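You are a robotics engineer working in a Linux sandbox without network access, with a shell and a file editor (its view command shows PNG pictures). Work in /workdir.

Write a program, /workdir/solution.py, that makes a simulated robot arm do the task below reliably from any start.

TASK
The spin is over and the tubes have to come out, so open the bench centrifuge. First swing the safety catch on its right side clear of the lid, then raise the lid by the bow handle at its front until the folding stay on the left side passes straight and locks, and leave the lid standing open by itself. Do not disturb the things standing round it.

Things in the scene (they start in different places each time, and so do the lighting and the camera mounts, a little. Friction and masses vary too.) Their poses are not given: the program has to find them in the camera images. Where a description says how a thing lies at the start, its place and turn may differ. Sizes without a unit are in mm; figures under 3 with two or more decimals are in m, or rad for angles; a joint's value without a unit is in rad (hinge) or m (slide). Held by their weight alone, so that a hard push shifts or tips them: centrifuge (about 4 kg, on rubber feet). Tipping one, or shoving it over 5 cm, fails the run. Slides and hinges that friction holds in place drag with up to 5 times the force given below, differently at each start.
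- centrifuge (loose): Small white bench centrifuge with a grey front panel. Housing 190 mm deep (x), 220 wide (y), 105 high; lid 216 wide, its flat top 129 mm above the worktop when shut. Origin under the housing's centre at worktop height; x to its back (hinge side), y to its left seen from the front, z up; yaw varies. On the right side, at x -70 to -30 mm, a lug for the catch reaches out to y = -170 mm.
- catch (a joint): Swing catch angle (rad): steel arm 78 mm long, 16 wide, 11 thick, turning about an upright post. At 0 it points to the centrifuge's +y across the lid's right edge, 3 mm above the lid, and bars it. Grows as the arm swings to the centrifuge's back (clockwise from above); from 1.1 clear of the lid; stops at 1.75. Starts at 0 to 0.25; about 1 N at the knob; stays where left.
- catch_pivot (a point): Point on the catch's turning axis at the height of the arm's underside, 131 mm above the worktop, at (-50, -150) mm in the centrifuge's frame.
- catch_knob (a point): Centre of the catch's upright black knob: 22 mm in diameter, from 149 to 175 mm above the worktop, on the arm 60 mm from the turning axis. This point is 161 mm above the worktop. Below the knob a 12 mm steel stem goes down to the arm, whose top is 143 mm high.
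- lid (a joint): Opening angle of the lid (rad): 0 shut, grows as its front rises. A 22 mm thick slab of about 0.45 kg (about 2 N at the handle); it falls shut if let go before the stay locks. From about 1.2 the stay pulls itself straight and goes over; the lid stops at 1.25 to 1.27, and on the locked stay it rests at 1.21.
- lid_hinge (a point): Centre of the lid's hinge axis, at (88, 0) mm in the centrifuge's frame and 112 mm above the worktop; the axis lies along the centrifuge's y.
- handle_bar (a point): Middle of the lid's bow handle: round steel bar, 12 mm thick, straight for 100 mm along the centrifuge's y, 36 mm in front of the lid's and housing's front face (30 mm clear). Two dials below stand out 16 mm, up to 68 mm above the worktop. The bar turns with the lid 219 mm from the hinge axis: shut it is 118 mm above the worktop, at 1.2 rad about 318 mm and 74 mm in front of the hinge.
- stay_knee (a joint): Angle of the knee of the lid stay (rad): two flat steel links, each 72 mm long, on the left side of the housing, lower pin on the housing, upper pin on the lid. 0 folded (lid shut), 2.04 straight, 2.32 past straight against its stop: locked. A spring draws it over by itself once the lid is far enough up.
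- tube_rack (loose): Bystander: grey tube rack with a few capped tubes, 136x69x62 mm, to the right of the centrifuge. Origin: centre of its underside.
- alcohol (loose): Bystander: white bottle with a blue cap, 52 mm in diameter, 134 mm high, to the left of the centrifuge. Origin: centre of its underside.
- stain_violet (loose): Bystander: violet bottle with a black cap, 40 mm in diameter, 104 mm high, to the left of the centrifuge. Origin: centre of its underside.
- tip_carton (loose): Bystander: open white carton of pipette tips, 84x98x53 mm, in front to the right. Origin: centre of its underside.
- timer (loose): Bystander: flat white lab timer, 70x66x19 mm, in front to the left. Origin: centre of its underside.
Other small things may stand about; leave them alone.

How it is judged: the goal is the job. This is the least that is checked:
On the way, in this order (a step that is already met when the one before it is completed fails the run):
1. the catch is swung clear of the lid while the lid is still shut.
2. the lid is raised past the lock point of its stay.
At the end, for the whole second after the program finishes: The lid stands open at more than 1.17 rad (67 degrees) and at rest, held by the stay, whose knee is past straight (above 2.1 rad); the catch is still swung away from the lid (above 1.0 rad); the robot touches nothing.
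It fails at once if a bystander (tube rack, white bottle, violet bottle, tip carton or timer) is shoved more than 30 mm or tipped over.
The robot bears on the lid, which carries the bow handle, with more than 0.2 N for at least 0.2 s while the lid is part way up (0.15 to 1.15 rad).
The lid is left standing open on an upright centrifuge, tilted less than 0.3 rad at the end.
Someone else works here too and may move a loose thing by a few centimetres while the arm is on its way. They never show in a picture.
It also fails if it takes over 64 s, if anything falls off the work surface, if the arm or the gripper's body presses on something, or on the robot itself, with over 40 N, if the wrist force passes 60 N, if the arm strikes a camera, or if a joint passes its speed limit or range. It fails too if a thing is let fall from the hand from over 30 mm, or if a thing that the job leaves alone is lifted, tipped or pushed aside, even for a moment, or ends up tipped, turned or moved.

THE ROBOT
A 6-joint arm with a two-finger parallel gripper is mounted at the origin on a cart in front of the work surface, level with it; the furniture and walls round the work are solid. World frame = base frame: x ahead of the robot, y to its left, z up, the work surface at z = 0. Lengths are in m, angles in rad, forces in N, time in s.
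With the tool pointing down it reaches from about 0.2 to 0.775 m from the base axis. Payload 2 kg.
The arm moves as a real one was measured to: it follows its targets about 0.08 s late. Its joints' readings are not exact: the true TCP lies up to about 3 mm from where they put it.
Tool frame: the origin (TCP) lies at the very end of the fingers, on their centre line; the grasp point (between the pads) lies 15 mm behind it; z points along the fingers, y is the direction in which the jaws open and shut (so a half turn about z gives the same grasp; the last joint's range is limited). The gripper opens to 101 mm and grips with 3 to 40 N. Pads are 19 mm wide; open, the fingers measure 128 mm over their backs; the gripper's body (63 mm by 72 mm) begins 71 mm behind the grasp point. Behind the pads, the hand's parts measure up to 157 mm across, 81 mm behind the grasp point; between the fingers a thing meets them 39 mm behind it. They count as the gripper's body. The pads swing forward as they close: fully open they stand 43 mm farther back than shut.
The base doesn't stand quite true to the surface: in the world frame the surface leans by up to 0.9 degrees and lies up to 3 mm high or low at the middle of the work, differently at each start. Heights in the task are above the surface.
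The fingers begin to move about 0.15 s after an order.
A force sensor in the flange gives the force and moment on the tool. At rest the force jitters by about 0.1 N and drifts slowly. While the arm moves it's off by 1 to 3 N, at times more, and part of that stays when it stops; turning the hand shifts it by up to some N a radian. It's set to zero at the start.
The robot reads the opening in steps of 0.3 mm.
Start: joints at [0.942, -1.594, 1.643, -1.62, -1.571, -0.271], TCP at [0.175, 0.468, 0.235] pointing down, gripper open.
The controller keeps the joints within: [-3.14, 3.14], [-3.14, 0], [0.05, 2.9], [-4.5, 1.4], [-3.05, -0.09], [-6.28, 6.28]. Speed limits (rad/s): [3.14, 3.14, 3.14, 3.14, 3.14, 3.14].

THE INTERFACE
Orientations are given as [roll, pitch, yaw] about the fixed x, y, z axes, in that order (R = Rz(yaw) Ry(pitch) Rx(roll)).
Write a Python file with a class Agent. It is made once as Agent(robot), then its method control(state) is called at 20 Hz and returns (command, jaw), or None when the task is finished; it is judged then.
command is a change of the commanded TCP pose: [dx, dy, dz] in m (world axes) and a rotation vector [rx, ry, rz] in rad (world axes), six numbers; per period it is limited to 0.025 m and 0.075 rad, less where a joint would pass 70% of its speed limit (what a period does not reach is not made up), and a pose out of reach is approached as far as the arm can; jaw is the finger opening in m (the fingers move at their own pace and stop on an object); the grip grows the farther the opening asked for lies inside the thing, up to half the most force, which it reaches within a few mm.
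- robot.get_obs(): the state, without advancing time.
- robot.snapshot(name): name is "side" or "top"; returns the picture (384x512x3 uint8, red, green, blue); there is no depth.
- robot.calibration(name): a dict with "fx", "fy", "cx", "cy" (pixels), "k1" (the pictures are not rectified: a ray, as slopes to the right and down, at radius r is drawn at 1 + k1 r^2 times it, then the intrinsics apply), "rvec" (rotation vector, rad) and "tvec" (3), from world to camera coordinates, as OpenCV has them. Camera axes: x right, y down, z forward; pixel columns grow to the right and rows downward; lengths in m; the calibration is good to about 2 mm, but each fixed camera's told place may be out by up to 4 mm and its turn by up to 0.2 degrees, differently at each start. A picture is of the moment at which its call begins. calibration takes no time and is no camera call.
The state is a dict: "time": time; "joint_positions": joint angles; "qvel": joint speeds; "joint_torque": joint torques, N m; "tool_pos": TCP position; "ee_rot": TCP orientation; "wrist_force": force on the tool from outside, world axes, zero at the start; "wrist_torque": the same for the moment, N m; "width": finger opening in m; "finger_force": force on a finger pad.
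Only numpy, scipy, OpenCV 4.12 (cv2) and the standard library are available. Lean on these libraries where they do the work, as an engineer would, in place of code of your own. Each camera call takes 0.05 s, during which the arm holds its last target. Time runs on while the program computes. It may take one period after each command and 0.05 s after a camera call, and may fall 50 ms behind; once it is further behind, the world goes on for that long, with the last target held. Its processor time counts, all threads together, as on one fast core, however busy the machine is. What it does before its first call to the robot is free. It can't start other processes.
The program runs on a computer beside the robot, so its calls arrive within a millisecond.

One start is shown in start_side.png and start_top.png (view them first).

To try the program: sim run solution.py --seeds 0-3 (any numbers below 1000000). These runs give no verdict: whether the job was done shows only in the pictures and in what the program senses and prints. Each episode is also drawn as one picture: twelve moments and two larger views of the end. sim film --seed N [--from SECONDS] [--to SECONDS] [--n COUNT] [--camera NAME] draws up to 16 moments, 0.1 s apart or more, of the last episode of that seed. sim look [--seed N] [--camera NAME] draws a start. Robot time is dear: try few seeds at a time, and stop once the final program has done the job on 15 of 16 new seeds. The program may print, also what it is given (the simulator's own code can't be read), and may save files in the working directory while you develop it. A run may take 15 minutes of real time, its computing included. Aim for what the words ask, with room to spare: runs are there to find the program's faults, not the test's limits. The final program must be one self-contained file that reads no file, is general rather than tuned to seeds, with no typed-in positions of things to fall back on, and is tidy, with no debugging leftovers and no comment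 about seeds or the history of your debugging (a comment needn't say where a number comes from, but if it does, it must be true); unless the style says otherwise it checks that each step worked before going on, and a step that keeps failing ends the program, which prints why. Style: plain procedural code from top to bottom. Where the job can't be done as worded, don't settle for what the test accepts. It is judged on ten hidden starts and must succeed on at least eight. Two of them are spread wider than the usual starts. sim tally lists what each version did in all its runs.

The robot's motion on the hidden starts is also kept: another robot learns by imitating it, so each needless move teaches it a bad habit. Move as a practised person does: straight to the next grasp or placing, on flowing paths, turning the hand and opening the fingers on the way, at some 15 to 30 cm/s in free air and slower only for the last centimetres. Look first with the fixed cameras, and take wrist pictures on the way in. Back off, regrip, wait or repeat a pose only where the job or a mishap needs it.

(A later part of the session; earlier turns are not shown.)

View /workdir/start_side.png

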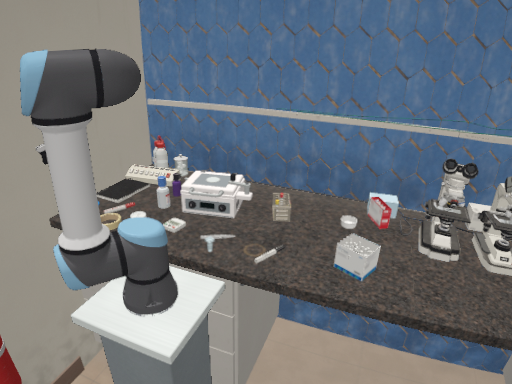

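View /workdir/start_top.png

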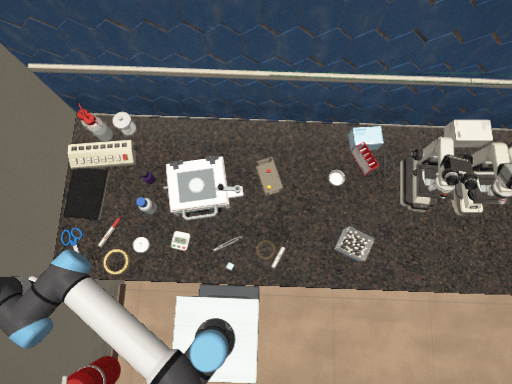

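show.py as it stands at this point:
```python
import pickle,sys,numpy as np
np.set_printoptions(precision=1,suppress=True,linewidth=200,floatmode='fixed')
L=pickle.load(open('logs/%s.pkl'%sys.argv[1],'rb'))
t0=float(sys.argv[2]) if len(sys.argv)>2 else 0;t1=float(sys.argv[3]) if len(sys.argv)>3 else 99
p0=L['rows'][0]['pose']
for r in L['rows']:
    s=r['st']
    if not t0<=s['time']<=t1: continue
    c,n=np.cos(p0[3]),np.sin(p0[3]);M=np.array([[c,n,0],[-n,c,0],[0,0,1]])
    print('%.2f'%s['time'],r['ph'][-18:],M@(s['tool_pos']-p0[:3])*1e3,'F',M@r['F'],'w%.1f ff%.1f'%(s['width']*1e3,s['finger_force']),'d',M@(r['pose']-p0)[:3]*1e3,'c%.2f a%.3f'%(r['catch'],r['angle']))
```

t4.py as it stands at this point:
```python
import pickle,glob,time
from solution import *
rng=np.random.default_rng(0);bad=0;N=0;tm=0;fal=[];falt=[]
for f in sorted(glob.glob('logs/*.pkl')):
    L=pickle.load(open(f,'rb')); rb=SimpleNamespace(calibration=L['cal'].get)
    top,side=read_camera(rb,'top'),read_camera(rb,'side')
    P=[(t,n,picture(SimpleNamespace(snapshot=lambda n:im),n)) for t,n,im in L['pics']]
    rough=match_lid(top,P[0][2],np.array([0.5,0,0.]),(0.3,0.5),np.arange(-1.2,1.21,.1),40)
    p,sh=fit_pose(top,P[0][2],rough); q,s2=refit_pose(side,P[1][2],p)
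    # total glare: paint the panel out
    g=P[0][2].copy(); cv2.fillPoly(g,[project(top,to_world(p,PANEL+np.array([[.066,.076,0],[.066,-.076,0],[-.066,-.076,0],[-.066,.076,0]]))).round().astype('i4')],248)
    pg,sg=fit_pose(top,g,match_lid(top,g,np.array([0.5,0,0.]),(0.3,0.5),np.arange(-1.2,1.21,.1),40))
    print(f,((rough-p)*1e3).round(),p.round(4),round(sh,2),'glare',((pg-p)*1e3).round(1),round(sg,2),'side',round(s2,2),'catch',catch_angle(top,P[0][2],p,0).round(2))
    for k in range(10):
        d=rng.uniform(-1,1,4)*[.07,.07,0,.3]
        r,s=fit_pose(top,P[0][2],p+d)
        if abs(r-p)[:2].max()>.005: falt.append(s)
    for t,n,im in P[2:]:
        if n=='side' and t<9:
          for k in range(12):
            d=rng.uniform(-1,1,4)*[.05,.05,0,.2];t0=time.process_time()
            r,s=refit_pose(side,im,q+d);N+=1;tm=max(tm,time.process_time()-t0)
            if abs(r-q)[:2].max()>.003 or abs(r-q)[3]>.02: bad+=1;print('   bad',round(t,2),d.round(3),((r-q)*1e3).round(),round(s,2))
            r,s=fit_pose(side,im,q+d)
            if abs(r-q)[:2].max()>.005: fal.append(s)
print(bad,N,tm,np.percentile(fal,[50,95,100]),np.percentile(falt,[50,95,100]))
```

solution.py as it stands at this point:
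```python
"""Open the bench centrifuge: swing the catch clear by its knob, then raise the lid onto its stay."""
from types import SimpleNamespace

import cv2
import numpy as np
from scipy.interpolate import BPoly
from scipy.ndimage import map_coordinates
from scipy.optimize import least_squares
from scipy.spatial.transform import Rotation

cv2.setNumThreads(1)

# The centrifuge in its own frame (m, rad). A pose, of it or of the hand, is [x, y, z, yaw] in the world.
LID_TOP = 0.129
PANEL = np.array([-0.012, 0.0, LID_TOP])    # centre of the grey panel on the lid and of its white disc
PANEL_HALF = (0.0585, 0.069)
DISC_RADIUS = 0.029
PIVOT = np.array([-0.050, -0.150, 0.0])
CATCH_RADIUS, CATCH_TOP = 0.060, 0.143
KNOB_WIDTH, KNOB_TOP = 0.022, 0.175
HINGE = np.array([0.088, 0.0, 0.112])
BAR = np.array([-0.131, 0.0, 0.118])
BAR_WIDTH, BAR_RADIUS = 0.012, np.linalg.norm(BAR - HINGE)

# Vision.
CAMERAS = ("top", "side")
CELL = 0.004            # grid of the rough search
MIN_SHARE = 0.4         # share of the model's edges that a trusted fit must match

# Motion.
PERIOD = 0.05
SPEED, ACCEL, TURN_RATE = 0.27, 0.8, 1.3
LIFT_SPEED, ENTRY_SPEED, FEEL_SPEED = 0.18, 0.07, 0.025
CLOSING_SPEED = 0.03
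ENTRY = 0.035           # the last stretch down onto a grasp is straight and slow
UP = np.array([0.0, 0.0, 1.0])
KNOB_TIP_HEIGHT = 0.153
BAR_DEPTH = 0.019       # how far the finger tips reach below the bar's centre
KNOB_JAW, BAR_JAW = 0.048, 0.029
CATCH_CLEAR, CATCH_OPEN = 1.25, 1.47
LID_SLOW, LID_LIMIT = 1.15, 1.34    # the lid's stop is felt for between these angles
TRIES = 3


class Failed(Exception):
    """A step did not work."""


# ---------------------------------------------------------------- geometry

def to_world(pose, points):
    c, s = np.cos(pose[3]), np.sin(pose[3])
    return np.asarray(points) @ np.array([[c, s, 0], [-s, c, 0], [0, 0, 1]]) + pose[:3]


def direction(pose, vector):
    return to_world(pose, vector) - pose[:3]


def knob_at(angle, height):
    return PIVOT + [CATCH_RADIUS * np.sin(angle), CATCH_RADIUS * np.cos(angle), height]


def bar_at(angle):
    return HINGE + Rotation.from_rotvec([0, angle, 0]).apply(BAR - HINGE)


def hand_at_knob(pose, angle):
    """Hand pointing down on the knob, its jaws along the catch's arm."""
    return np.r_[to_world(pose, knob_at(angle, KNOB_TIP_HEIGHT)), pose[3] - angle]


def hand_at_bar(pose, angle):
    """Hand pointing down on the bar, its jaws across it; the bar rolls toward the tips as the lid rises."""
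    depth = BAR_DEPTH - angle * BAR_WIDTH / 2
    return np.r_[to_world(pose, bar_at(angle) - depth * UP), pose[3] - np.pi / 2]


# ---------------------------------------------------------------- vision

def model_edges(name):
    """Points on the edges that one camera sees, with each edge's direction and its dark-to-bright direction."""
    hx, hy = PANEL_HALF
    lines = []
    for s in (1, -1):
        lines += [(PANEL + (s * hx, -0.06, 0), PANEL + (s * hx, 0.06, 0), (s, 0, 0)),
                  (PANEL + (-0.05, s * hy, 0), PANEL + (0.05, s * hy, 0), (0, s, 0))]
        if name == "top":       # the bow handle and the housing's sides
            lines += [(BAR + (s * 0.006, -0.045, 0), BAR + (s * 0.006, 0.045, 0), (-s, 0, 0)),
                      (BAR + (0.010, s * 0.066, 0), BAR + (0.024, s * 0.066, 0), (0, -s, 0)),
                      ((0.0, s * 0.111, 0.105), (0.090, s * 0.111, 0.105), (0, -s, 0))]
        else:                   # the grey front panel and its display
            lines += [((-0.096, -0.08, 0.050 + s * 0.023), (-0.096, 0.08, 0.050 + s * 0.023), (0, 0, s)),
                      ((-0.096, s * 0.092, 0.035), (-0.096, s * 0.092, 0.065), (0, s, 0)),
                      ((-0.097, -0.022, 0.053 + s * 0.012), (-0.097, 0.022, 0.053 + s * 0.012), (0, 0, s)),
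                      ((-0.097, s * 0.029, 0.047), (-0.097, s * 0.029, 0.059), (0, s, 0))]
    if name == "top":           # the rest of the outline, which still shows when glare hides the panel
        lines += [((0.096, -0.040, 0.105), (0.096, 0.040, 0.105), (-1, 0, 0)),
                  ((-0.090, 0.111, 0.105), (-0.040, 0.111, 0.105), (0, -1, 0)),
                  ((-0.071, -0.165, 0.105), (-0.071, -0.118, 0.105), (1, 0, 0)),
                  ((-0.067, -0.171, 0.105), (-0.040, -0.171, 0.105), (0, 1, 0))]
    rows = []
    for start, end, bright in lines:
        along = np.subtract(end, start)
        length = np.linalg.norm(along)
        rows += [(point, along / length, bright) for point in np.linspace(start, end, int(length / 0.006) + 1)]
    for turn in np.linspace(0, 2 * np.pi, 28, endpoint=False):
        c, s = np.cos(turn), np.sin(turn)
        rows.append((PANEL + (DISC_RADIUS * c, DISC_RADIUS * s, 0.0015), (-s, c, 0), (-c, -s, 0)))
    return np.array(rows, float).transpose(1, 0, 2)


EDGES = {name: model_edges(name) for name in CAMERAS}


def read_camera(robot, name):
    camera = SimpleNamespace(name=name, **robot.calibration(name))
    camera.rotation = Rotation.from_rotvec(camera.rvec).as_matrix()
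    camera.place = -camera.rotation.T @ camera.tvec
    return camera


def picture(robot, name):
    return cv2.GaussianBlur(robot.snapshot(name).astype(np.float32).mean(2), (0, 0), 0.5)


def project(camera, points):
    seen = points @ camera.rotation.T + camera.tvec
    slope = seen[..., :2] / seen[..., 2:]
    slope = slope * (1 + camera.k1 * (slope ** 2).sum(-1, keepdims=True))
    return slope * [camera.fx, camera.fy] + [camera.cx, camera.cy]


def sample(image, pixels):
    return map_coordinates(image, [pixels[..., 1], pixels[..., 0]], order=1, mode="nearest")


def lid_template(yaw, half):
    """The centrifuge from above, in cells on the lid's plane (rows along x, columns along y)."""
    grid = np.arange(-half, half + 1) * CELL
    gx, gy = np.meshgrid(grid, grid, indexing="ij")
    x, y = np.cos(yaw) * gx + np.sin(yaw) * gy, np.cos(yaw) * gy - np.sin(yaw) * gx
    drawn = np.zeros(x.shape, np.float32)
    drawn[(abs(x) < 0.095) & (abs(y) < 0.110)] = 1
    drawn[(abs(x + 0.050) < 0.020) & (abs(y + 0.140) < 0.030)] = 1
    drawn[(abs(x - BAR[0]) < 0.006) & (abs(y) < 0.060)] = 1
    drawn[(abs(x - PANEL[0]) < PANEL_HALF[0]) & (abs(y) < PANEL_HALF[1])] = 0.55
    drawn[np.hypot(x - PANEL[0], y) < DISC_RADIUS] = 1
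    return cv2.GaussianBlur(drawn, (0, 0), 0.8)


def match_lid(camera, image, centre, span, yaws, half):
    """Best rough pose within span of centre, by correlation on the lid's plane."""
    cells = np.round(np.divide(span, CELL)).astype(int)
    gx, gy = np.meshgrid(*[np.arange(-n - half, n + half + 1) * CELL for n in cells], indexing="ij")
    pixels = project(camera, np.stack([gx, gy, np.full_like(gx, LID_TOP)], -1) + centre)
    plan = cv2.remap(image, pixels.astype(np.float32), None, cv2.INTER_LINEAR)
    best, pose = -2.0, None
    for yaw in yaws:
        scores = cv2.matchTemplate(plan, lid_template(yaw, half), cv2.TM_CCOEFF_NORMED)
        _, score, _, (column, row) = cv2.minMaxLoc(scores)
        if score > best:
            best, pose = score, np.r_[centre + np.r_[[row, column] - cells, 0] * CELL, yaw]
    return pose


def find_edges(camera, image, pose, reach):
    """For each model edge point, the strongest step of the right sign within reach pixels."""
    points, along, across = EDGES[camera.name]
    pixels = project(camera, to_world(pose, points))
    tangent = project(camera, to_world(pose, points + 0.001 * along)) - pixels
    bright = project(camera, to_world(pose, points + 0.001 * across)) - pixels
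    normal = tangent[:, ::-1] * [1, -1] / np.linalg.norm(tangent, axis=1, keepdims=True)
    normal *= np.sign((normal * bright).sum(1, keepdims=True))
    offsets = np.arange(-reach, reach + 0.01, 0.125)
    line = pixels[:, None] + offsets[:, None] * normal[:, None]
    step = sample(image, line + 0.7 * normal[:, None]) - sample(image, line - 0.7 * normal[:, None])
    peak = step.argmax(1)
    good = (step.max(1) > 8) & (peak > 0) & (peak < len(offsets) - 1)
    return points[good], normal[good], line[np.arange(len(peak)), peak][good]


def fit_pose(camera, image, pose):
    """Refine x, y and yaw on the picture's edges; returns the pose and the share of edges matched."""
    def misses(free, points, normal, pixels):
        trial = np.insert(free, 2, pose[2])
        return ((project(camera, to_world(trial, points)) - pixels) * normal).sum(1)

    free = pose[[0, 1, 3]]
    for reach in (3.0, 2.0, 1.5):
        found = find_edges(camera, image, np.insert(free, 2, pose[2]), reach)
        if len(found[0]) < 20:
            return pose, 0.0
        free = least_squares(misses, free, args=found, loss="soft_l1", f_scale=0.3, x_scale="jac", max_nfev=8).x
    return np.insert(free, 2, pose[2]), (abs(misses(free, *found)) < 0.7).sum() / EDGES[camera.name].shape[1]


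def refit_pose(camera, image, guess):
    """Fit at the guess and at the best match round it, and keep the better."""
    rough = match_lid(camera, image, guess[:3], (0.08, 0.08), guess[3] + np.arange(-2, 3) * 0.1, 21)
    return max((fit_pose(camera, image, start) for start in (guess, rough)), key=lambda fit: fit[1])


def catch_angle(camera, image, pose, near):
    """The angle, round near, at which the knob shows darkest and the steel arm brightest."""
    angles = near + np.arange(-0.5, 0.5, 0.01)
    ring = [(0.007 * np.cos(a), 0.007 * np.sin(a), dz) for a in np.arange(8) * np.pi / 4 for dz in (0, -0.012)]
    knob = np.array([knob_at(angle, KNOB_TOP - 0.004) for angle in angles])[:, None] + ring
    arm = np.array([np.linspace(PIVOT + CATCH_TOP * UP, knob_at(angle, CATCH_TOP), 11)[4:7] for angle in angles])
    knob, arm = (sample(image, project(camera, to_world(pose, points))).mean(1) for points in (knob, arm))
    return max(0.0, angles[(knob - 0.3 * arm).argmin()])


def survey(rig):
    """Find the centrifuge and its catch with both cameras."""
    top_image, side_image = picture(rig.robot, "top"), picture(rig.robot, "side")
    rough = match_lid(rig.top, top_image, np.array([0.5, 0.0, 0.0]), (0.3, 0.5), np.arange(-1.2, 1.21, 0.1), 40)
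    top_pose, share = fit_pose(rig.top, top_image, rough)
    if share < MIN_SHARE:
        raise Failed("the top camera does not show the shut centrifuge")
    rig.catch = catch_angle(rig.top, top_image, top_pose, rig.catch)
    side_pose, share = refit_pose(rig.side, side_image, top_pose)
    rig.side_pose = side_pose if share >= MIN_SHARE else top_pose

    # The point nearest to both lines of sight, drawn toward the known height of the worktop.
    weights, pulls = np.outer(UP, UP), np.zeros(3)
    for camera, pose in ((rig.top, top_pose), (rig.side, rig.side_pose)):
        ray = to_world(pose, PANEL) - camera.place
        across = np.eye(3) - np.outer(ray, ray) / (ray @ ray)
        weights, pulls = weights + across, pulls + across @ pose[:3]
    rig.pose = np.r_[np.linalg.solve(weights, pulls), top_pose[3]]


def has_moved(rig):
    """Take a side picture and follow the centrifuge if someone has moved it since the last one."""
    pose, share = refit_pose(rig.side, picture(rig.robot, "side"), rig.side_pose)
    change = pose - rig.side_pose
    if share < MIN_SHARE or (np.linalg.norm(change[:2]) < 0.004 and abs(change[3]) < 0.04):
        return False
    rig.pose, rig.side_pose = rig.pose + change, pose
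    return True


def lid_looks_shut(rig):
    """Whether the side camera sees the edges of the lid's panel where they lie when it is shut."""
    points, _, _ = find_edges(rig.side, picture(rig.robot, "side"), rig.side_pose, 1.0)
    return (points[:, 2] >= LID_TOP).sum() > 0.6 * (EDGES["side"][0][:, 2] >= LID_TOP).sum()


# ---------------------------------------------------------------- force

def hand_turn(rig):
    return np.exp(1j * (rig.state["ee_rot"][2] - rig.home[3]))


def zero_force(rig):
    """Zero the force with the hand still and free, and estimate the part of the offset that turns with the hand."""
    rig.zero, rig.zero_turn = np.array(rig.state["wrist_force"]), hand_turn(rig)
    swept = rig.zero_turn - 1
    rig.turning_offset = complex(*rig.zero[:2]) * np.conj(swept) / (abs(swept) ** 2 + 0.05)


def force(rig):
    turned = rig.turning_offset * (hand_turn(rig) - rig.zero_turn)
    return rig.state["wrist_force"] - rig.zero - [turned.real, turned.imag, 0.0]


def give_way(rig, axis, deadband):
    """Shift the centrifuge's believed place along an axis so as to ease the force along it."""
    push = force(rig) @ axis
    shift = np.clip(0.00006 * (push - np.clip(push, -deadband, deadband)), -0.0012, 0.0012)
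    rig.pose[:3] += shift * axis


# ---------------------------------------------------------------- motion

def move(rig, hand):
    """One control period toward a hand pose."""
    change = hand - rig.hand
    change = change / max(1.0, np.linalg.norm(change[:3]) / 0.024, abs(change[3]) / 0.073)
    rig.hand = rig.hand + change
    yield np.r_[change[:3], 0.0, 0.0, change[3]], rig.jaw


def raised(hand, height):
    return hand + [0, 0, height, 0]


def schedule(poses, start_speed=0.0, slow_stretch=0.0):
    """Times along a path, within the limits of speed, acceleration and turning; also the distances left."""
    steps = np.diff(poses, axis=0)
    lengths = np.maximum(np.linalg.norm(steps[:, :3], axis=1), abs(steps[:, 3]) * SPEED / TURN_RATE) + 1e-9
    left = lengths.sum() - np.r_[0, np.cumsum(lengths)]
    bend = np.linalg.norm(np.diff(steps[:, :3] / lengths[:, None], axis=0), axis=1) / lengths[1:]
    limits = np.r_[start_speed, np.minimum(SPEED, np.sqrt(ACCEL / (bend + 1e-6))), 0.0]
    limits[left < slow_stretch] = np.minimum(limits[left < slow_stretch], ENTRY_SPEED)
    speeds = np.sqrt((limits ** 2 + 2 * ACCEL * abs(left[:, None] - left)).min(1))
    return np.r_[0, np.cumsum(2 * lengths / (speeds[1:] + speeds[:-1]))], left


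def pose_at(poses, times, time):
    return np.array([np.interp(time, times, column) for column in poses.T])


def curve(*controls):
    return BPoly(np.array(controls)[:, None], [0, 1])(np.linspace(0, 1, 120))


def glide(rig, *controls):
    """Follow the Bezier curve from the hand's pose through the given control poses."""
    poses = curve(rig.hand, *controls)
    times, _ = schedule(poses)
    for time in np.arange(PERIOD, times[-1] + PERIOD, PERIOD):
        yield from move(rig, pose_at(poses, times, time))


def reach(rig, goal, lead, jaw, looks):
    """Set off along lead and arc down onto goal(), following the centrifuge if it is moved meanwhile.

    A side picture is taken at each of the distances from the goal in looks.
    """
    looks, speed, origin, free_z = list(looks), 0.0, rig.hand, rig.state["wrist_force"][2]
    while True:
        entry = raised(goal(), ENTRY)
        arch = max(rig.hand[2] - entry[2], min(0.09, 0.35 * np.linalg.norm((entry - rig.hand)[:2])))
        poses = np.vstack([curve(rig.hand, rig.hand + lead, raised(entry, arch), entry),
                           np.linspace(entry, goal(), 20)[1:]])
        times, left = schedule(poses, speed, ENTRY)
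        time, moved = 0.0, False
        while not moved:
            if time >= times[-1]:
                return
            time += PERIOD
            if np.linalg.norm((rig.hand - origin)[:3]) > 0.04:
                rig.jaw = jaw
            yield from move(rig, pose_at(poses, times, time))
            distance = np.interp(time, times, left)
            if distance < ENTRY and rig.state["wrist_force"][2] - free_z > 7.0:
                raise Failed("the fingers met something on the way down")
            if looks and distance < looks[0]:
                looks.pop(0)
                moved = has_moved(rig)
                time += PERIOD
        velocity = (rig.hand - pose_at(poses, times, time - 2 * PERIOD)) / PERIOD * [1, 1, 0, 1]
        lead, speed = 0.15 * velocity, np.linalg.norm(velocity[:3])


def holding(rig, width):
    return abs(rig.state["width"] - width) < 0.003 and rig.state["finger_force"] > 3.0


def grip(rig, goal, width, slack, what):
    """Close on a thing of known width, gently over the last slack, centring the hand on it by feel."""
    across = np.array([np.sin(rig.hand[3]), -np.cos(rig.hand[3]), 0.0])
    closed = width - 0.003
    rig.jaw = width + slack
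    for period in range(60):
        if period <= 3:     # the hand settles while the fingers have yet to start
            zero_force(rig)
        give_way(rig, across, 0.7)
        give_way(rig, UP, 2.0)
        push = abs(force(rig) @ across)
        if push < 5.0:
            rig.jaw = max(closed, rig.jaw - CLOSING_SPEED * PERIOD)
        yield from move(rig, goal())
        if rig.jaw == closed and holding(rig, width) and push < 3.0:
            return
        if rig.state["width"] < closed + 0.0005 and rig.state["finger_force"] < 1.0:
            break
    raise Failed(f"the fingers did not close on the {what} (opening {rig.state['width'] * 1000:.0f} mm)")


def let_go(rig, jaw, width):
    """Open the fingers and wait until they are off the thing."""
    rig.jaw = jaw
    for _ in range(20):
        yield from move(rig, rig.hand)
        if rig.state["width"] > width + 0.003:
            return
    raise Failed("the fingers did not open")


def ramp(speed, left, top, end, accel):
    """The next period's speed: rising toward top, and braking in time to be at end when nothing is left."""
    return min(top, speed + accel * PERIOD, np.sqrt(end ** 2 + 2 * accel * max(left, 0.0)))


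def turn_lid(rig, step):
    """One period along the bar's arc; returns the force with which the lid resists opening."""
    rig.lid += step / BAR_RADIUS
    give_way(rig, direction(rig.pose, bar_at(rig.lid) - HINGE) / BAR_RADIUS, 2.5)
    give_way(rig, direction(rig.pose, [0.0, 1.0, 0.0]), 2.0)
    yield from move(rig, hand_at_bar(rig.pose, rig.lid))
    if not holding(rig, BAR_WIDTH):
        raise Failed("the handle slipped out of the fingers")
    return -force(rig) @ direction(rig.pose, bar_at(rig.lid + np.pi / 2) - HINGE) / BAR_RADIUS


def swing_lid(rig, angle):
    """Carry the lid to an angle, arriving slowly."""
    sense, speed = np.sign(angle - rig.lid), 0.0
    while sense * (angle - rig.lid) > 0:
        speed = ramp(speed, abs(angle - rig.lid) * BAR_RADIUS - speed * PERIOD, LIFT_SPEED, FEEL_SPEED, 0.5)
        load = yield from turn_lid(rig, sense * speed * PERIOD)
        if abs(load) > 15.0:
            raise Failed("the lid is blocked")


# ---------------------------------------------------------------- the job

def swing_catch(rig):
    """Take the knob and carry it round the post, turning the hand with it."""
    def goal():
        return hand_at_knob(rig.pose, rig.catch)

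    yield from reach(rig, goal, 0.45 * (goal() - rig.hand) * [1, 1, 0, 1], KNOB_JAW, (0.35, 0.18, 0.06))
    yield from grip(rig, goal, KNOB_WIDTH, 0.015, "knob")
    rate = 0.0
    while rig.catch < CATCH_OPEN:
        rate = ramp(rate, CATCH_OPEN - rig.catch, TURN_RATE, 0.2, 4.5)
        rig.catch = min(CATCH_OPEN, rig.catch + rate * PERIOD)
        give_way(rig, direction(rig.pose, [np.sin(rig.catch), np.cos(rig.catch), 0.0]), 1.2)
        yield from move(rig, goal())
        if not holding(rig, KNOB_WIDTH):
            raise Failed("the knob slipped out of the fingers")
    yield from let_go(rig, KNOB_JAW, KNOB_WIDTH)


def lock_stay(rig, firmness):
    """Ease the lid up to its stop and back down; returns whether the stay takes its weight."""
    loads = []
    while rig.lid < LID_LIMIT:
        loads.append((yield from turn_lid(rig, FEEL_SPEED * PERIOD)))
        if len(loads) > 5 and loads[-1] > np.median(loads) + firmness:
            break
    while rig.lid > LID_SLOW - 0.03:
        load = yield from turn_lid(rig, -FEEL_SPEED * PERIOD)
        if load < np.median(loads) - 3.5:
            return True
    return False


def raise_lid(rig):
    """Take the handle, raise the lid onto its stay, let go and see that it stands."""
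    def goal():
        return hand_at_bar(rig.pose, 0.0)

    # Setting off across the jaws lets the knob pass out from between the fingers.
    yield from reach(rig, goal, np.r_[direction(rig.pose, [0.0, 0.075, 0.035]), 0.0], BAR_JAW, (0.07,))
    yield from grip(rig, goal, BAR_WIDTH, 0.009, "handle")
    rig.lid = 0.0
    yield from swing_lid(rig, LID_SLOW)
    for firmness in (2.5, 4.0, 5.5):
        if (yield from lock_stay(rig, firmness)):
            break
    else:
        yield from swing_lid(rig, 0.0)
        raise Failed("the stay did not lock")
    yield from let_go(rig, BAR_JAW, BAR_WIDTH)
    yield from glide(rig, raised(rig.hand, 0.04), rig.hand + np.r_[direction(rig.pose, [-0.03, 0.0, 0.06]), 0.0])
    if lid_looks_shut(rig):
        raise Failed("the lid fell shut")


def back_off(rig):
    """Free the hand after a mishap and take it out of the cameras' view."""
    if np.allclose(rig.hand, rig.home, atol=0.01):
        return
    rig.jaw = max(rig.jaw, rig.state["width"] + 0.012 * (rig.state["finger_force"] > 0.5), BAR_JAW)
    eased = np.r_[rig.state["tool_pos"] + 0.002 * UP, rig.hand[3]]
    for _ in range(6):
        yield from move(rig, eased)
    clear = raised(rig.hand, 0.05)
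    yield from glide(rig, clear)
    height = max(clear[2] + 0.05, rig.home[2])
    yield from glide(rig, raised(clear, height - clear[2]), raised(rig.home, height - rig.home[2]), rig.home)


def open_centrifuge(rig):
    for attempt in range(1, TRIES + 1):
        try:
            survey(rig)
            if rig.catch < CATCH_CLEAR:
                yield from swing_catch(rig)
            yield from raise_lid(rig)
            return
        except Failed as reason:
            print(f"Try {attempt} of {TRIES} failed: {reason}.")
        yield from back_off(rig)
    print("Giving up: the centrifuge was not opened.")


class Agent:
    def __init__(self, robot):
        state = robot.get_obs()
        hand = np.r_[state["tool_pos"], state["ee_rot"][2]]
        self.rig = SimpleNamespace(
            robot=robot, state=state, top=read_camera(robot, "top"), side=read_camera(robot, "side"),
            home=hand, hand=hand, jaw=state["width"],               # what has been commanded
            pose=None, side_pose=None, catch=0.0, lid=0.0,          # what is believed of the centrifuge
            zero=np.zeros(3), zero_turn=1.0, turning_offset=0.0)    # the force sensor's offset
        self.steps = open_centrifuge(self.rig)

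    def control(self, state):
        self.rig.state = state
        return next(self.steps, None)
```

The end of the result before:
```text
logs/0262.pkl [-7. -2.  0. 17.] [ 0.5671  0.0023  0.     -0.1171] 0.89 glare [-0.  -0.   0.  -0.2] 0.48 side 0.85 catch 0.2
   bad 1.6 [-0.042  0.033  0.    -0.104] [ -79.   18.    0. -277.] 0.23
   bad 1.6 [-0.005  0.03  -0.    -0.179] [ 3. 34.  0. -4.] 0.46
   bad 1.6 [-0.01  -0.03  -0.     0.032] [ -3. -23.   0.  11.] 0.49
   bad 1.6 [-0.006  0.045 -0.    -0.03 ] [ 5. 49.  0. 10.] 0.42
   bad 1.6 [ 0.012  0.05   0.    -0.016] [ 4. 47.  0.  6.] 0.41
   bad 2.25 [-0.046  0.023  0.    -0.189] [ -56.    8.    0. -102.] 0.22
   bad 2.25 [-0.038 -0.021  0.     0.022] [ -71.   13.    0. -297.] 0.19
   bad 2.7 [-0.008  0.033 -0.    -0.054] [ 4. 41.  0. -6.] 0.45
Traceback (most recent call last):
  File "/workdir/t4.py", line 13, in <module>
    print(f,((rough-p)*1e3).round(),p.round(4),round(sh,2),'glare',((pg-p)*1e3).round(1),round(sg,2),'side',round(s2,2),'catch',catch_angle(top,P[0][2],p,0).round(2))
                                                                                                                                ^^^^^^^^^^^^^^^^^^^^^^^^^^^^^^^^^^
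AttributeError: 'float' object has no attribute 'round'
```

```bash
cd /workdir; python3 - <<'E'
s=open('solution.py').read()
a=s.index("def find_edges");b=s.index("    offsets = np.arange(-reach")
s=s[:a]+'''def edge_pixels(camera, pose):
    """Where the model's edge points lie in the picture, and their normals toward the bright side."""
    points, along, across = EDGES[camera.name]
    pixels = project(camera, to_world(pose, points))
    tangent = project(camera, to_world(pose, points + 0.001 * along)) - pixels
    bright = project(camera, to_world(pose, points + 0.001 * across)) - pixels
    normal = tangent[:, ::-1] * [1, -1] / np.linalg.norm(tangent, axis=1, keepdims=True)
    return pixels, normal * np.sign((normal * bright).sum(1, keepdims=True))


def find_edges(camera, image, pose, reach):
    """For each model edge point, the strongest step of the right sign within reach pixels."""
    pixels, normal = edge_pixels(camera, pose)
'''+s[b:]
s=s.replace("return points[good], normal[good]","return EDGES[camera.name][0][good], normal[good]")
a=s.index("def refit_pose");b=s.index("def catch_angle")
s=s[:a]+'''def refit_pose(camera, image, guess):
    """Slide and turn the model round the guess to where its edges show best, and refine the pose there."""
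    grid = np.arange(-0.075, 0.076, 0.005, dtype=np.float32)
    shifts = np.stack(np.meshgrid(grid, grid), -1).reshape(-1, 2)
    best, start = -np.inf, guess
    for turn in np.arange(-3, 4) * 0.08:
        pose = guess + [0, 0, 0, turn]
        pixels, normal = (part[::2].astype(np.float32) for part in edge_pixels(camera, pose))
        slide = [(edge_pixels(camera, pose + 0.01 * axis)[0][::2] - pixels) / 0.01 for axis in np.eye(4)[:2]]
        spots = pixels + np.tensordot(shifts, np.float32(slide), 1)
        bright, dark = (cv2.remap(image, spots + side * normal, None, cv2.INTER_LINEAR) for side in (1, -1))
        scores = np.clip(bright - dark, -30, 30).mean(1)
        if scores.max() > best:
            best, start = scores.max(), pose + np.r_[shifts[scores.argmax()], 0, 0]
    return fit_pose(camera, image, start)


'''+s[b:]
# the template search is now used once, on the top picture
a=s.index("def match_lid");b=s.index("def edge_pixels")
s=s[:a]+'''def search_worktop(camera, image):
    """The centrifuge's rough pose anywhere within the arm's reach, by correlation on the lid's plane."""
    half = 40
    xs, ys = np.arange(0.05, 0.95, CELL), np.arange(-0.65, 0.65, CELL)
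    gx, gy = np.meshgrid(xs, ys, indexing="ij")
    pixels = project(camera, np.stack([gx, gy, np.full_like(gx, LID_TOP)], -1))
    plan = cv2.remap(image, pixels.astype(np.float32), None, cv2.INTER_LINEAR)
    best, pose = -np.inf, None
    for yaw in np.arange(-1.2, 1.21, 0.1):
        scores = cv2.matchTemplate(plan, lid_template(yaw, half), cv2.TM_CCOEFF_NORMED)
        _, score, _, (column, row) = cv2.minMaxLoc(scores)
        if score > best:
            best, pose = score, np.array([xs[row + half], ys[column + half], 0.0, yaw])
    return pose


'''+s[b:]
s=s.replace('''    rough = match_lid(rig.top, top_image, np.array([0.5, 0.0, 0.0]), (0.3, 0.5), np.arange(-1.2, 1.21, 0.1), 40)
    top_pose, share = fit_pose(rig.top, top_image, rough)
''','''    top_pose, share = fit_pose(rig.top, top_image, search_worktop(rig.top, top_image))
''')
open('solution.py','w').write(s)
t=open('t4.py').read()
t=t.replace("match_lid(top,P[0][2],np.array([0.5,0,0.]),(0.3,0.5),np.arange(-1.2,1.21,.1),40)","search_worktop(top,P[0][2])").replace("match_lid(top,g,np.array([0.5,0,0.]),(0.3,0.5),np.arange(-1.2,1.21,.1),40)","search_worktop(top,g)").replace("catch_angle(top,P[0][2],p,0).round(2)","round(catch_angle(top,P[0][2],p,0),2)")
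open('t4.py','w').write(t)
E
OMP_NUM_THREADS=1 OPENBLAS_NUM_THREADS=1 python3 t4.py
```

```text
logs/0262.pkl [-5. -0.  0. 17.] [ 0.5671  0.0023  0.     -0.1171] 0.89 glare [-0.  -0.   0.  -0.5] 0.48 side 0.85 catch 0.2
logs/3159.pkl [-5. -2.  0. -9.] [ 0.5708  0.1123  0.     -0.0913] 0.81 glare [ 0.3  0.5  0.  -0.1] 0.45 side 0.89 catch 0.0
logs/4634.pkl [-6.  0.  0. 22.] [ 0.5677 -0.058   0.      0.1778] 0.54 glare [ 0.1 -0.   0.  -0.2] 0.49 side 0.85 catch 0.16
logs/5730.pkl [-3. -0.  0. -0.] [ 0.5572  0.0221  0.     -0.1995] 0.95 glare [0.1 0.6 0.  1.3] 0.45 side 0.88 catch 0.2
logs/6118.pkl [ -6.   0.   0. -26.] [ 0.5957 -0.0222  0.     -0.1739] 0.98 glare [ 0.1  0.7  0.  -1.5] 0.49 side 0.84 catch 0.12
logs/7087.pkl [ -4.   0.   0. -20.] [ 0.598  -0.1341  0.     -0.5796] 1.0 glare [ 0.   0.   0.  -0.3] 0.5 side 0.91 catch 0.12
logs/7243.pkl [ -7.  -4.   0. -11.] [ 0.6293  0.002   0.     -0.1888] 0.9 glare [ 0.2  0.1  0.  -0.6] 0.5 side 0.79 catch 0.23
logs/7410.pkl [ -5.  -0.   0. -10.] [ 0.6273 -0.0097  0.      0.2104] 0.98 glare [ 0.1  0.2  0.  -0.8] 0.49 side 0.89 catch 0.05
logs/7610.pkl [-5. -0.  0. 10.] [ 0.5911  0.0381  0.     -0.6101] 0.8 glare [ 0.3  0.6  0.  -1.3] 0.44 side 0.76 catch 0.06
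logs/7837.pkl [-7. -0.  0. 17.] [0.625  0.0062 0.     0.3828] 0.96 glare [ 0.2  0.1  0.  -1.7] 0.47 side 0.88 catch 0.0
logs/8512.pkl [-5. -2.  0. 36.] [ 0.5954  0.0205  0.     -0.1365] 0.9 glare [ 0.2  0.2  0.  -0.7] 0.5 side 0.87 catch 0.13
0 516 0.01900423799999995 [0.25263158 0.53973684 0.61578947] [0.12380952 0.30285714 0.36666667]
```

```bash
cd /workdir; python3 - <<'E'
s=open('solution.py').read()
s=s.replace('''CAMERAS = ("top", "side")
CELL = 0.004            # grid of the rough search
MIN_SHARE = 0.4         # share of the model's edges that a trusted fit must match
''','''CAMERAS = ("top", "side")
CELL = 0.004                                # grid of the rough search
MIN_SHARE = {"top": 0.33, "side": 0.5}      # share of the model's edges that a trusted fit must match
''')
s=s.replace('''    if share < MIN_SHARE:
        raise''','''    if share < MIN_SHARE["top"]:
        raise''').replace("share >= MIN_SHARE else",'share >= MIN_SHARE["side"] else').replace("share < MIN_SHARE or",'share < MIN_SHARE["side"] or')
s=s.replace('''    yield from reach(rig, goal, 0.45 * (goal() - rig.hand) * [1, 1, 0, 1], KNOB_JAW, (0.35, 0.18, 0.06))''','''    yield from reach(rig, goal, toward(rig, goal()), KNOB_JAW, (0.22, 0.06))''')
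s=s.replace('''def schedule(''','''def toward(rig, goal):
    """A level lead for reach(), straight at the goal."""
    return 0.45 * (goal - rig.hand) * [1, 1, 0, 1]


def schedule(''')
s=s.replace("def raise_lid(rig):","def raise_lid(rig, from_knob):")
s=s.replace('''    yield from reach(rig, goal, np.r_[direction(rig.pose, [0.0, 0.075, 0.035]), 0.0], BAR_JAW, (0.07,))''','''    lead = np.r_[direction(rig.pose, [0.0, 0.075, 0.035]), 0.0] if from_knob else toward(rig, goal())
    yield from reach(rig, goal, lead, BAR_JAW, (0.07,))''')
s=s.replace('''            if rig.catch < CATCH_CLEAR:
                yield from swing_catch(rig)
            yield from raise_lid(rig)
''','''            barred = rig.catch < CATCH_CLEAR
            if barred:
                yield from swing_catch(rig)
            yield from raise_lid(rig, from_knob=barred)
''')
s=s.replace('''        yield from back_off(rig)
''','''        yield from back_off(rig)
        if rig.lid > LID_SLOW and not lid_looks_shut(rig):
            print("The lid is standing open nevertheless.")
            return
        rig.lid = 0.0
''')
s=s.replace("    rig.lid = 0.0\n    yield from swing_lid(rig, LID_SLOW)","    yield from swing_lid(rig, LID_SLOW)")
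open('solution.py','w').write(s)
E
mk(){ cat solution.py wrap.txt > $1.py; cat >> $1.py; }
mk fa <<'E'
# apparent move seen only at the last look before the knob
_s=survey;_h2=has_moved;_n=[0]
def survey(rig):
    _s(rig); d=np.array([.025,-.03,0,.1]); rig.pose+=d; rig.side_pose=rig.side_pose+d
def has_moved(rig):
    _n[0]+=1
    return False if _n[0]==1 else _h2(rig)
E
mk fb <<'E'
# unseen error: a finger lands on the knob; then a missed handle
_s=survey;_n=[0];_rl=raise_lid
def survey(rig):
    _s(rig);_n[0]+=1;print('survey catch',rig.catch)
    if _n[0]==1: rig.pose[:3]+=direction(rig.pose,[0,.028,0])
def raise_lid(rig,from_knob):
    if _n[0]==2: rig.pose[:3]+=direction(rig.pose,[-.04,0,0])
    yield from _rl(rig,from_knob)
E
sim run fa.py --seeds 9; sim run fb.py --seeds 11
```

```text
seed 9: ran (14.9 s)
  peaks (forces smoothed over 0.04 s; joint_speed as a share of its limit): {'wrist_N': 16.96, 'joint_speed': 0.41}
  printed:
    moved 3.1 [-0.0249  0.03    0.     -0.1002]
    log 4634 T 13.45 pose [ 0.591 -0.085 -0.002  0.278] catch 0.16 drift [-0.0264  0.0249  0.0004 -0.1002]
    {'tch.grip': 11.4, 'tch.let_go': 5.0, 'lid.grip': 14.1, 'lid.swing_lid': 6.9, 'lid.lock_stay': 6.5, 'lid.let_go': 5.1, 'lid.glide': 2.4} lidmax 1.268 end 1.193
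seed 9 drawn, picture: /workdir/pics/film_16_9.png
1 run
seed 11: ran (28.2 s)
  peaks (forces smoothed over 0.04 s; joint_speed as a share of its limit): {'wrist_N': 33.34, 'joint_speed': 0.4}
  printed:
    survey catch 0.020000000000000462
    Try 1 of 3 failed: the fingers met something on the way down.
    survey catch 0.030000000000000915
    Try 2 of 3 failed: the fingers did not close on the handle (opening 9 mm).
    survey catch 1.5100000000000005
    log 5796 T 26.75 pose [ 0.546 -0.002  0.002 -0.388] catch 0.02 drift [-0.0077 -0.027   0.0019  0.0001]
    {'off.glide': 3.6, 'tch.grip': 3.5, 'tch.let_go': 10.1, 'lid.raise_lid': 2.3} lidmax 1.268 end 1.199
seed 11 drawn, picture: /workdir/pics/film_17_11.png
1 run
```

View /workdir/pics/film_17_11.png

```bash
cd /workdir; python3 show.py 4634 2.8 4.3; echo;  python3 show.py 4634 8.5 9.8; echo; python3 show.py 5796 2.7 3.8
```

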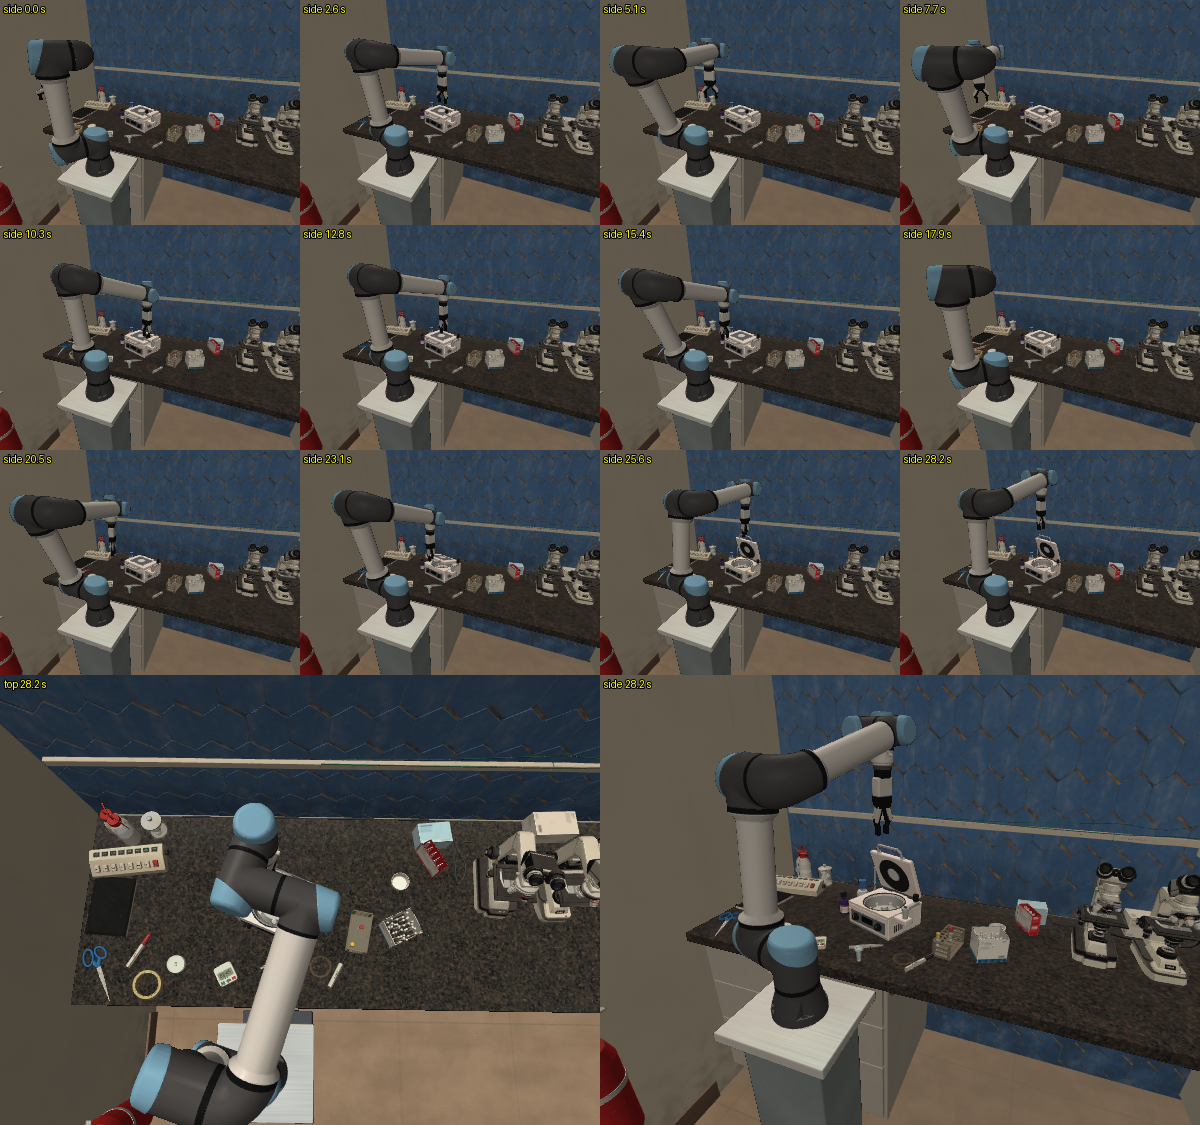

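```text
2.80 swing_catch/reach [-64.6  -4.4 236.7] F [-1.3 -1.5  1.0] w48.0 ff0.0 d [0.0 0.0 0.0] c0.16 a0.000
2.85 swing_catch/reach [-61.0 -17.2 234.5] F [-2.5 -0.5  0.4] w48.0 ff0.0 d [0.0 0.0 0.0] c0.16 a0.000
2.90 swing_catch/reach [-57.4 -30.0 231.9] F [-0.7  0.4  0.9] w48.0 ff0.0 d [0.0 0.0 0.0] c0.16 a0.000
2.95 swing_catch/reach [-53.9 -42.5 228.5] F [-1.5 -1.3  1.0] w48.0 ff0.0 d [0.0 0.0 0.0] c0.16 a0.000
3.00 swing_catch/reach [-50.4 -54.8 224.4] F [-2.2 -1.6 -0.3] w48.0 ff0.0 d [0.0 0.0 0.0] c0.16 a0.000
3.05 swing_catch/reach [-47.3 -66.1 219.2] F [-2.7 -3.1  0.5] w48.0 ff0.0 d [0.0 0.0 0.0] c0.16 a0.000
3.10 swing_catch/reach [-44.7 -75.5 213.4] F [-2.7 -1.9 -0.0] w48.0 ff0.0 d [-15.8  35.7   0.0] c0.16 a0.000
3.20 swing_catch/reach [-42.4 -85.0 204.2] F [-1.7 -1.2 -1.3] w48.0 ff0.0 d [-15.8  35.7   0.0] c0.16 a0.000
3.25 swing_catch/reach [-41.9 -87.1 203.7] F [-2.2 -1.2 -0.6] w48.0 ff0.0 d [-15.8  35.7   0.0] c0.16 a0.000
3.30 swing_catch/reach [-41.8 -88.4 203.7] F [-2.0 -1.8 -0.3] w48.0 ff0.0 d [-15.8  35.7   0.0] c0.16 a0.000
3.35 swing_catch/reach [-42.7 -88.1 203.6] F [-2.2 -2.4  0.1] w48.0 ff0.0 d [-15.8  35.7   0.0] c0.16 a0.000
3.40 swing_catch/reach [-44.5 -85.8 203.4] F [-1.8 -3.0 -0.2] w48.0 ff0.0 d [-15.8  35.7   0.0] c0.16 a0.000
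3.45 swing_catch/reach [-47.2 -81.8 202.9] F [-2.5 -2.2 -0.8] w48.0 ff0.0 d [-15.8  35.7   0.0] c0.16 a0.000
3.50 swing_catch/reach [-50.8 -76.0 202.0] F [-2.5 -2.2  0.5] w48.0 ff0.0 d [-15.8  35.7   0.0] c0.16 a0.000
3.55 swing_catch/reach [-55.0 -68.8 200.4] F [-2.9 -2.4 -1.0] w48.0 ff0.0 d [-15.8  35.7   0.0] c0.16 a0.000
3.60 swing_catch/reach [-58.9 -61.7 198.2] F [-3.2 -0.5  0.7] w48.0 ff0.0 d [-15.8  35.7   0.0] c0.16 a0.000
3.65 swing_catch/reach [-61.9 -56.2 195.5] F [-3.0  0.2 -0.2] w48.0 ff0.0 d [-15.8  35.7   0.0] c0.16 a0.000
3.70 swing_catch/reach [-63.8 -52.7 192.4] F [-3.7 -1.7 -0.1] w48.0 ff0.0 d [-15.8  35.7   0.0] c0.16 a0.000
3.75 swing_catch/reach [-64.7 -51.1 189.0] F [-3.3 -1.1 -0.4] w48.0 ff0.0 d [-15.8  35.7   0.0] c0.16 a0.000
3.80 swing_catch/reach [-64.9 -50.6 185.4] F [-2.5 -1.6 -0.6] w48.0 ff0.0 d [-15.8  35.7   0.0] c0.16 a0.000
3.85 swing_catch/reach [-65.0 -50.6 181.8] F [-2.9 -1.7  0.1] w48.0 ff0.0 d [-15.8  35.7   0.0] c0.16 a0.000
3.90 swing_catch/reach [-65.1 -50.6 178.2] F [-2.8 -1.5 -0.2] w48.0 ff0.0 d [-15.8  35.7   0.0] c0.16 a0.000
3.95 swing_catch/reach [-65.1 -50.6 174.7] F [-2.8 -1.2 -0.1] w48.0 ff0.0 d [-15.8  35.7   0.0] c0.16 a0.000
4.00 swing_catch/reach [-65.1 -50.6 171.2] F [-1.8 -0.6 -0.2] w48.0 ff0.0 d [-15.8  35.7   0.0] c0.16 a0.000
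4.05 swing_catch/reach [-65.1 -50.6 167.7] F [-2.5 -0.7 -0.1] w48.0 ff0.0 d [-15.8  35.7   0.0] c0.16 a0.000
4.10 swing_catch/reach [-65.1 -50.6 164.2] F [-3.0 -1.7 -0.9] w48.0 ff0.0 d [-15.8  35.7   0.0] c0.16 a0.000
4.15 swing_catch/reach [-65.1 -50.6 160.7] F [-2.5 -0.9 -0.1] w48.0 ff0.0 d [-15.8  35.7   0.0] c0.16 a0.000
4.20 swing_catch/reach [-65.1 -50.6 157.4] F [-2.9 -0.7 -0.1] w48.0 ff0.0 d [-15.8  35.7   0.0] c0.16 a0.000
4.25 swing_catch/grip [-65.2 -50.5 154.9] F [0.0 0.0 0.0] w48.0 ff0.0 d [-15.8  35.7   0.0] c0.16 a0.000
4.30 swing_catch/grip [-65.2 -50.5 153.5] F [0.0 0.0 0.0] w48.0 ff0.0 d [-15.8  35.7   0.0] c0.16 a0.000

8.50 raise_lid/reach [-149.4   43.8  103.0] F [-0.6 -0.7 -0.1] w29.0 ff0.0 d [-19.0  30.6   1.0] c1.47 a0.000
8.55 raise_lid/grip [-149.4   43.8  101.1] F [0.0 0.0 0.0] w29.0 ff0.0 d [-19.0  30.6   1.0] c1.47 a0.000
8.60 raise_lid/grip [-149.5   43.8  100.2] F [0.0 0.0 0.0] w29.0 ff0.0 d [-19.0  30.6   1.0] c1.47 a0.000
8.65 raise_lid/grip [-149.4   43.8  100.0] F [0.0 0.0 0.0] w29.0 ff0.0 d [-19.0  30.6   1.0] c1.47 a0.000
8.70 raise_lid/grip [-149.4   43.8  100.0] F [0.0 0.0 0.0] w29.0 ff0.0 d [-19.0  30.6   1.0] c1.47 a0.000
8.75 raise_lid/grip [-149.4   43.7  100.0] F [ 0.1 -0.2  0.2] w23.9 ff0.0 d [-19.0  30.6   1.0] c1.47 a0.000
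8.80 raise_lid/grip [-149.4   43.7  100.0] F [ 0.0 -0.3  0.2] w18.5 ff0.0 d [-19.0  30.6   1.0] c1.47 a0.000
8.85 raise_lid/grip [-149.4   43.7  100.0] F [ 0.3 -0.0  0.3] w16.5 ff0.0 d [-19.0  30.6   1.0] c1.47 a0.000
8.90 raise_lid/grip [-149.4   43.7  100.0] F [ 0.2 -0.3  0.3] w15.1 ff0.0 d [-19.0  30.6   1.0] c1.47 a0.000
8.95 raise_lid/grip [-149.7   43.7  100.0] F [-5.8  1.3  4.8] w13.6 ff2.9 d [-19.3  30.7   1.2] c1.47 a0.000
9.00 raise_lid/grip [-150.2   43.7  100.0] F [-10.5   2.4   9.2] w12.5 ff5.5 d [-19.9  30.7   1.6] c1.47 a0.000
9.05 raise_lid/grip [-150.6   43.8  100.1] F [-10.9   2.2   8.4] w11.4 ff11.6 d [-20.5  30.8   2.0] c1.47 a0.000
9.10 raise_lid/grip [-150.8   43.9  100.4] F [-5.2  0.5  0.8] w11.1 ff17.0 d [-20.8  30.8   2.0] c1.47 a0.000
9.15 raise_lid/grip [-150.9   43.9  100.6] F [ 0.1 -1.2 -2.6] w11.1 ff17.4 d [-20.8  30.8   2.0] c1.47 a0.000
9.20 swing_lid/turn_lid [-151.0   43.9  100.9] F [ 2.2 -1.2 -2.4] w11.1 ff17.4 d [-20.8  30.8   2.0] c1.47 a0.006
9.25 swing_lid/turn_lid [-151.0   43.9  101.0] F [ 3.0 -1.8 -3.0] w11.1 ff17.4 d [-20.8  30.8   2.0] c1.47 a0.017
9.30 swing_lid/turn_lid [-151.0   44.0  101.8] F [ 3.5 -2.0 -3.9] w11.1 ff17.4 d [-20.7  30.8   2.0] c1.47 a0.034
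9.35 swing_lid/turn_lid [-150.9   44.0  103.7] F [ 3.5 -1.5 -4.6] w11.1 ff17.3 d [-20.6  30.8   1.9] c1.47 a0.057
9.40 swing_lid/turn_lid [-150.7   44.0  106.9] F [ 3.5 -1.7 -5.0] w11.1 ff17.4 d [-20.5  30.8   1.9] c1.47 a0.086
9.45 swing_lid/turn_lid [-150.4   44.0  111.3] F [ 2.6 -1.9 -5.5] w11.1 ff17.4 d [-20.4  30.8   1.9] c1.47 a0.120
9.50 swing_lid/turn_lid [-149.8   43.9  117.0] F [ 2.3 -1.9 -5.6] w10.8 ff17.4 d [-20.4  30.8   1.9] c1.47 a0.160
9.55 swing_lid/turn_lid [-149.0   43.9  123.9] F [ 2.8 -1.4 -5.5] w10.8 ff17.4 d [-20.3  30.8   1.9] c1.47 a0.201
9.60 swing_lid/turn_lid [-147.7   43.8  132.1] F [ 1.3  0.1 -5.0] w10.8 ff17.4 d [-20.3  30.8   1.9] c1.47 a0.242
9.65 swing_lid/turn_lid [-145.9   43.6  140.9] F [ 1.9  0.3 -4.7] w10.8 ff17.4 d [-20.2  30.8   1.9] c1.47 a0.283
9.70 swing_lid/turn_lid [-143.8   43.4  149.8] F [ 2.3  0.2 -4.7] w10.8 ff17.5 d [-20.2  30.7   1.9] c1.47 a0.324
9.75 swing_lid/turn_lid [-141.4   43.2  158.7] F [ 2.8  0.6 -4.1] w10.8 ff17.5 d [-20.1  30.7   1.8] c1.47 a0.365
9.80 swing_lid/turn_lid [-138.5   42.9  167.5] F [ 3.1 -0.3 -4.7] w10.8 ff17.5 d [-20.0  30.7   1.8] c1.47 a0.406

2.70 swing_catch/reach [-51.4 -87.6 201.2] F [-0.6  0.6  0.8] w48.0 ff0.0 d [0.0 0.0 0.0] c0.02 a0.000
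2.75 swing_catch/reach [-49.7 -89.3 193.0] F [-1.6  0.8 -0.9] w48.0 ff0.0 d [0.0 0.0 0.0] c0.02 a0.000
2.80 swing_catch/reach [-49.2 -89.9 187.4] F [-0.1  0.5  0.4] w48.0 ff0.0 d [0.0 0.0 0.0] c0.02 a0.000
2.85 swing_catch/reach [-49.0 -90.0 183.4] F [-1.7  1.0  0.8] w48.0 ff0.0 d [0.0 0.0 0.0] c0.02 a0.000
2.90 swing_catch/reach [-48.9 -90.1 179.9] F [-1.9  1.3  1.2] w48.0 ff0.0 d [0.0 0.0 0.0] c0.02 a0.000
2.95 swing_catch/reach [-48.8 -90.0 176.4] F [-1.9  1.2  1.3] w48.0 ff0.0 d [0.0 0.0 0.0] c0.02 a0.000
3.00 swing_catch/reach [-48.8 -90.0 172.9] F [-1.8  1.6  0.7] w48.0 ff0.0 d [0.0 0.0 0.0] c0.02 a0.000
3.05 swing_catch/reach [-48.8 -90.0 169.4] F [-1.9  1.2  0.8] w48.0 ff0.0 d [0.0 0.0 0.0] c0.02 a0.000
3.10 swing_catch/reach [-48.8 -90.0 165.9] F [-1.7  0.7  0.9] w48.0 ff0.0 d [0.0 0.0 0.0] c0.02 a0.000
3.15 back_off [-48.7 -90.0 162.6] F [-3.8  5.8 25.8] w48.0 ff13.4 d [0.0 0.0 0.0] c0.02 a0.000
3.20 back_off [-47.2 -89.8 161.8] F [-4.8  6.0 41.6] w48.3 ff21.3 d [0.0 0.0 0.0] c0.02 a0.000
3.25 back_off [-47.7 -89.9 163.6] F [-1.1  0.1  2.0] w48.0 ff0.7 d [0.0 0.0 0.0] c0.02 a0.000
3.30 back_off [-48.4 -89.9 164.4] F [-2.0  0.9 -0.0] w48.0 ff0.0 d [0.0 0.0 0.0] c0.02 a0.000
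3.35 back_off [-48.6 -89.9 164.6] F [-2.0  1.0  0.0] w53.1 ff0.0 d [0.0 0.0 0.0] c0.02 a0.000
3.40 back_off [-48.6 -90.0 164.6] F [-1.8  1.1  0.0] w59.1 ff0.0 d [0.0 0.0 0.0] c0.02 a0.000
3.45 back_off/glide [-48.6 -90.0 164.6] F [-1.7  1.3  0.0] w59.9 ff0.0 d [0.0 0.0 0.0] c0.02 a0.000
3.50 back_off/glide [-48.7 -90.0 164.6] F [-1.8  1.5 -0.3] w59.9 ff0.0 d [0.0 0.0 0.0] c0.02 a0.000
3.55 back_off/glide [-48.8 -90.0 165.3] F [-2.1  0.9 -0.1] w59.9 ff0.0 d [0.0 0.0 0.0] c0.02 a0.000
3.60 back_off/glide [-48.9 -90.0 167.4] F [-1.7  0.5 -0.9] w59.9 ff0.0 d [0.0 0.0 0.0] c0.02 a0.000
3.65 back_off/glide [-48.9 -90.0 171.3] F [-2.3  1.8 -0.5] w59.9 ff0.0 d [0.0 0.0 0.0] c0.02 a0.000
3.70 back_off/glide [-48.9 -90.0 177.3] F [-3.0  1.8 -1.0] w59.9 ff0.0 d [0.0 0.0 0.0] c0.02 a0.000
3.75 back_off/glide [-48.8 -90.0 185.2] F [-2.0  1.7 -1.0] w59.9 ff0.0 d [0.0 0.0 0.0] c0.02 a0.000
3.80 back_off/glide [-48.7 -90.0 193.8] F [-2.2  1.1 -0.8] w59.9 ff0.0 d [0.0 0.0 0.0] c0.02 a0.000
```

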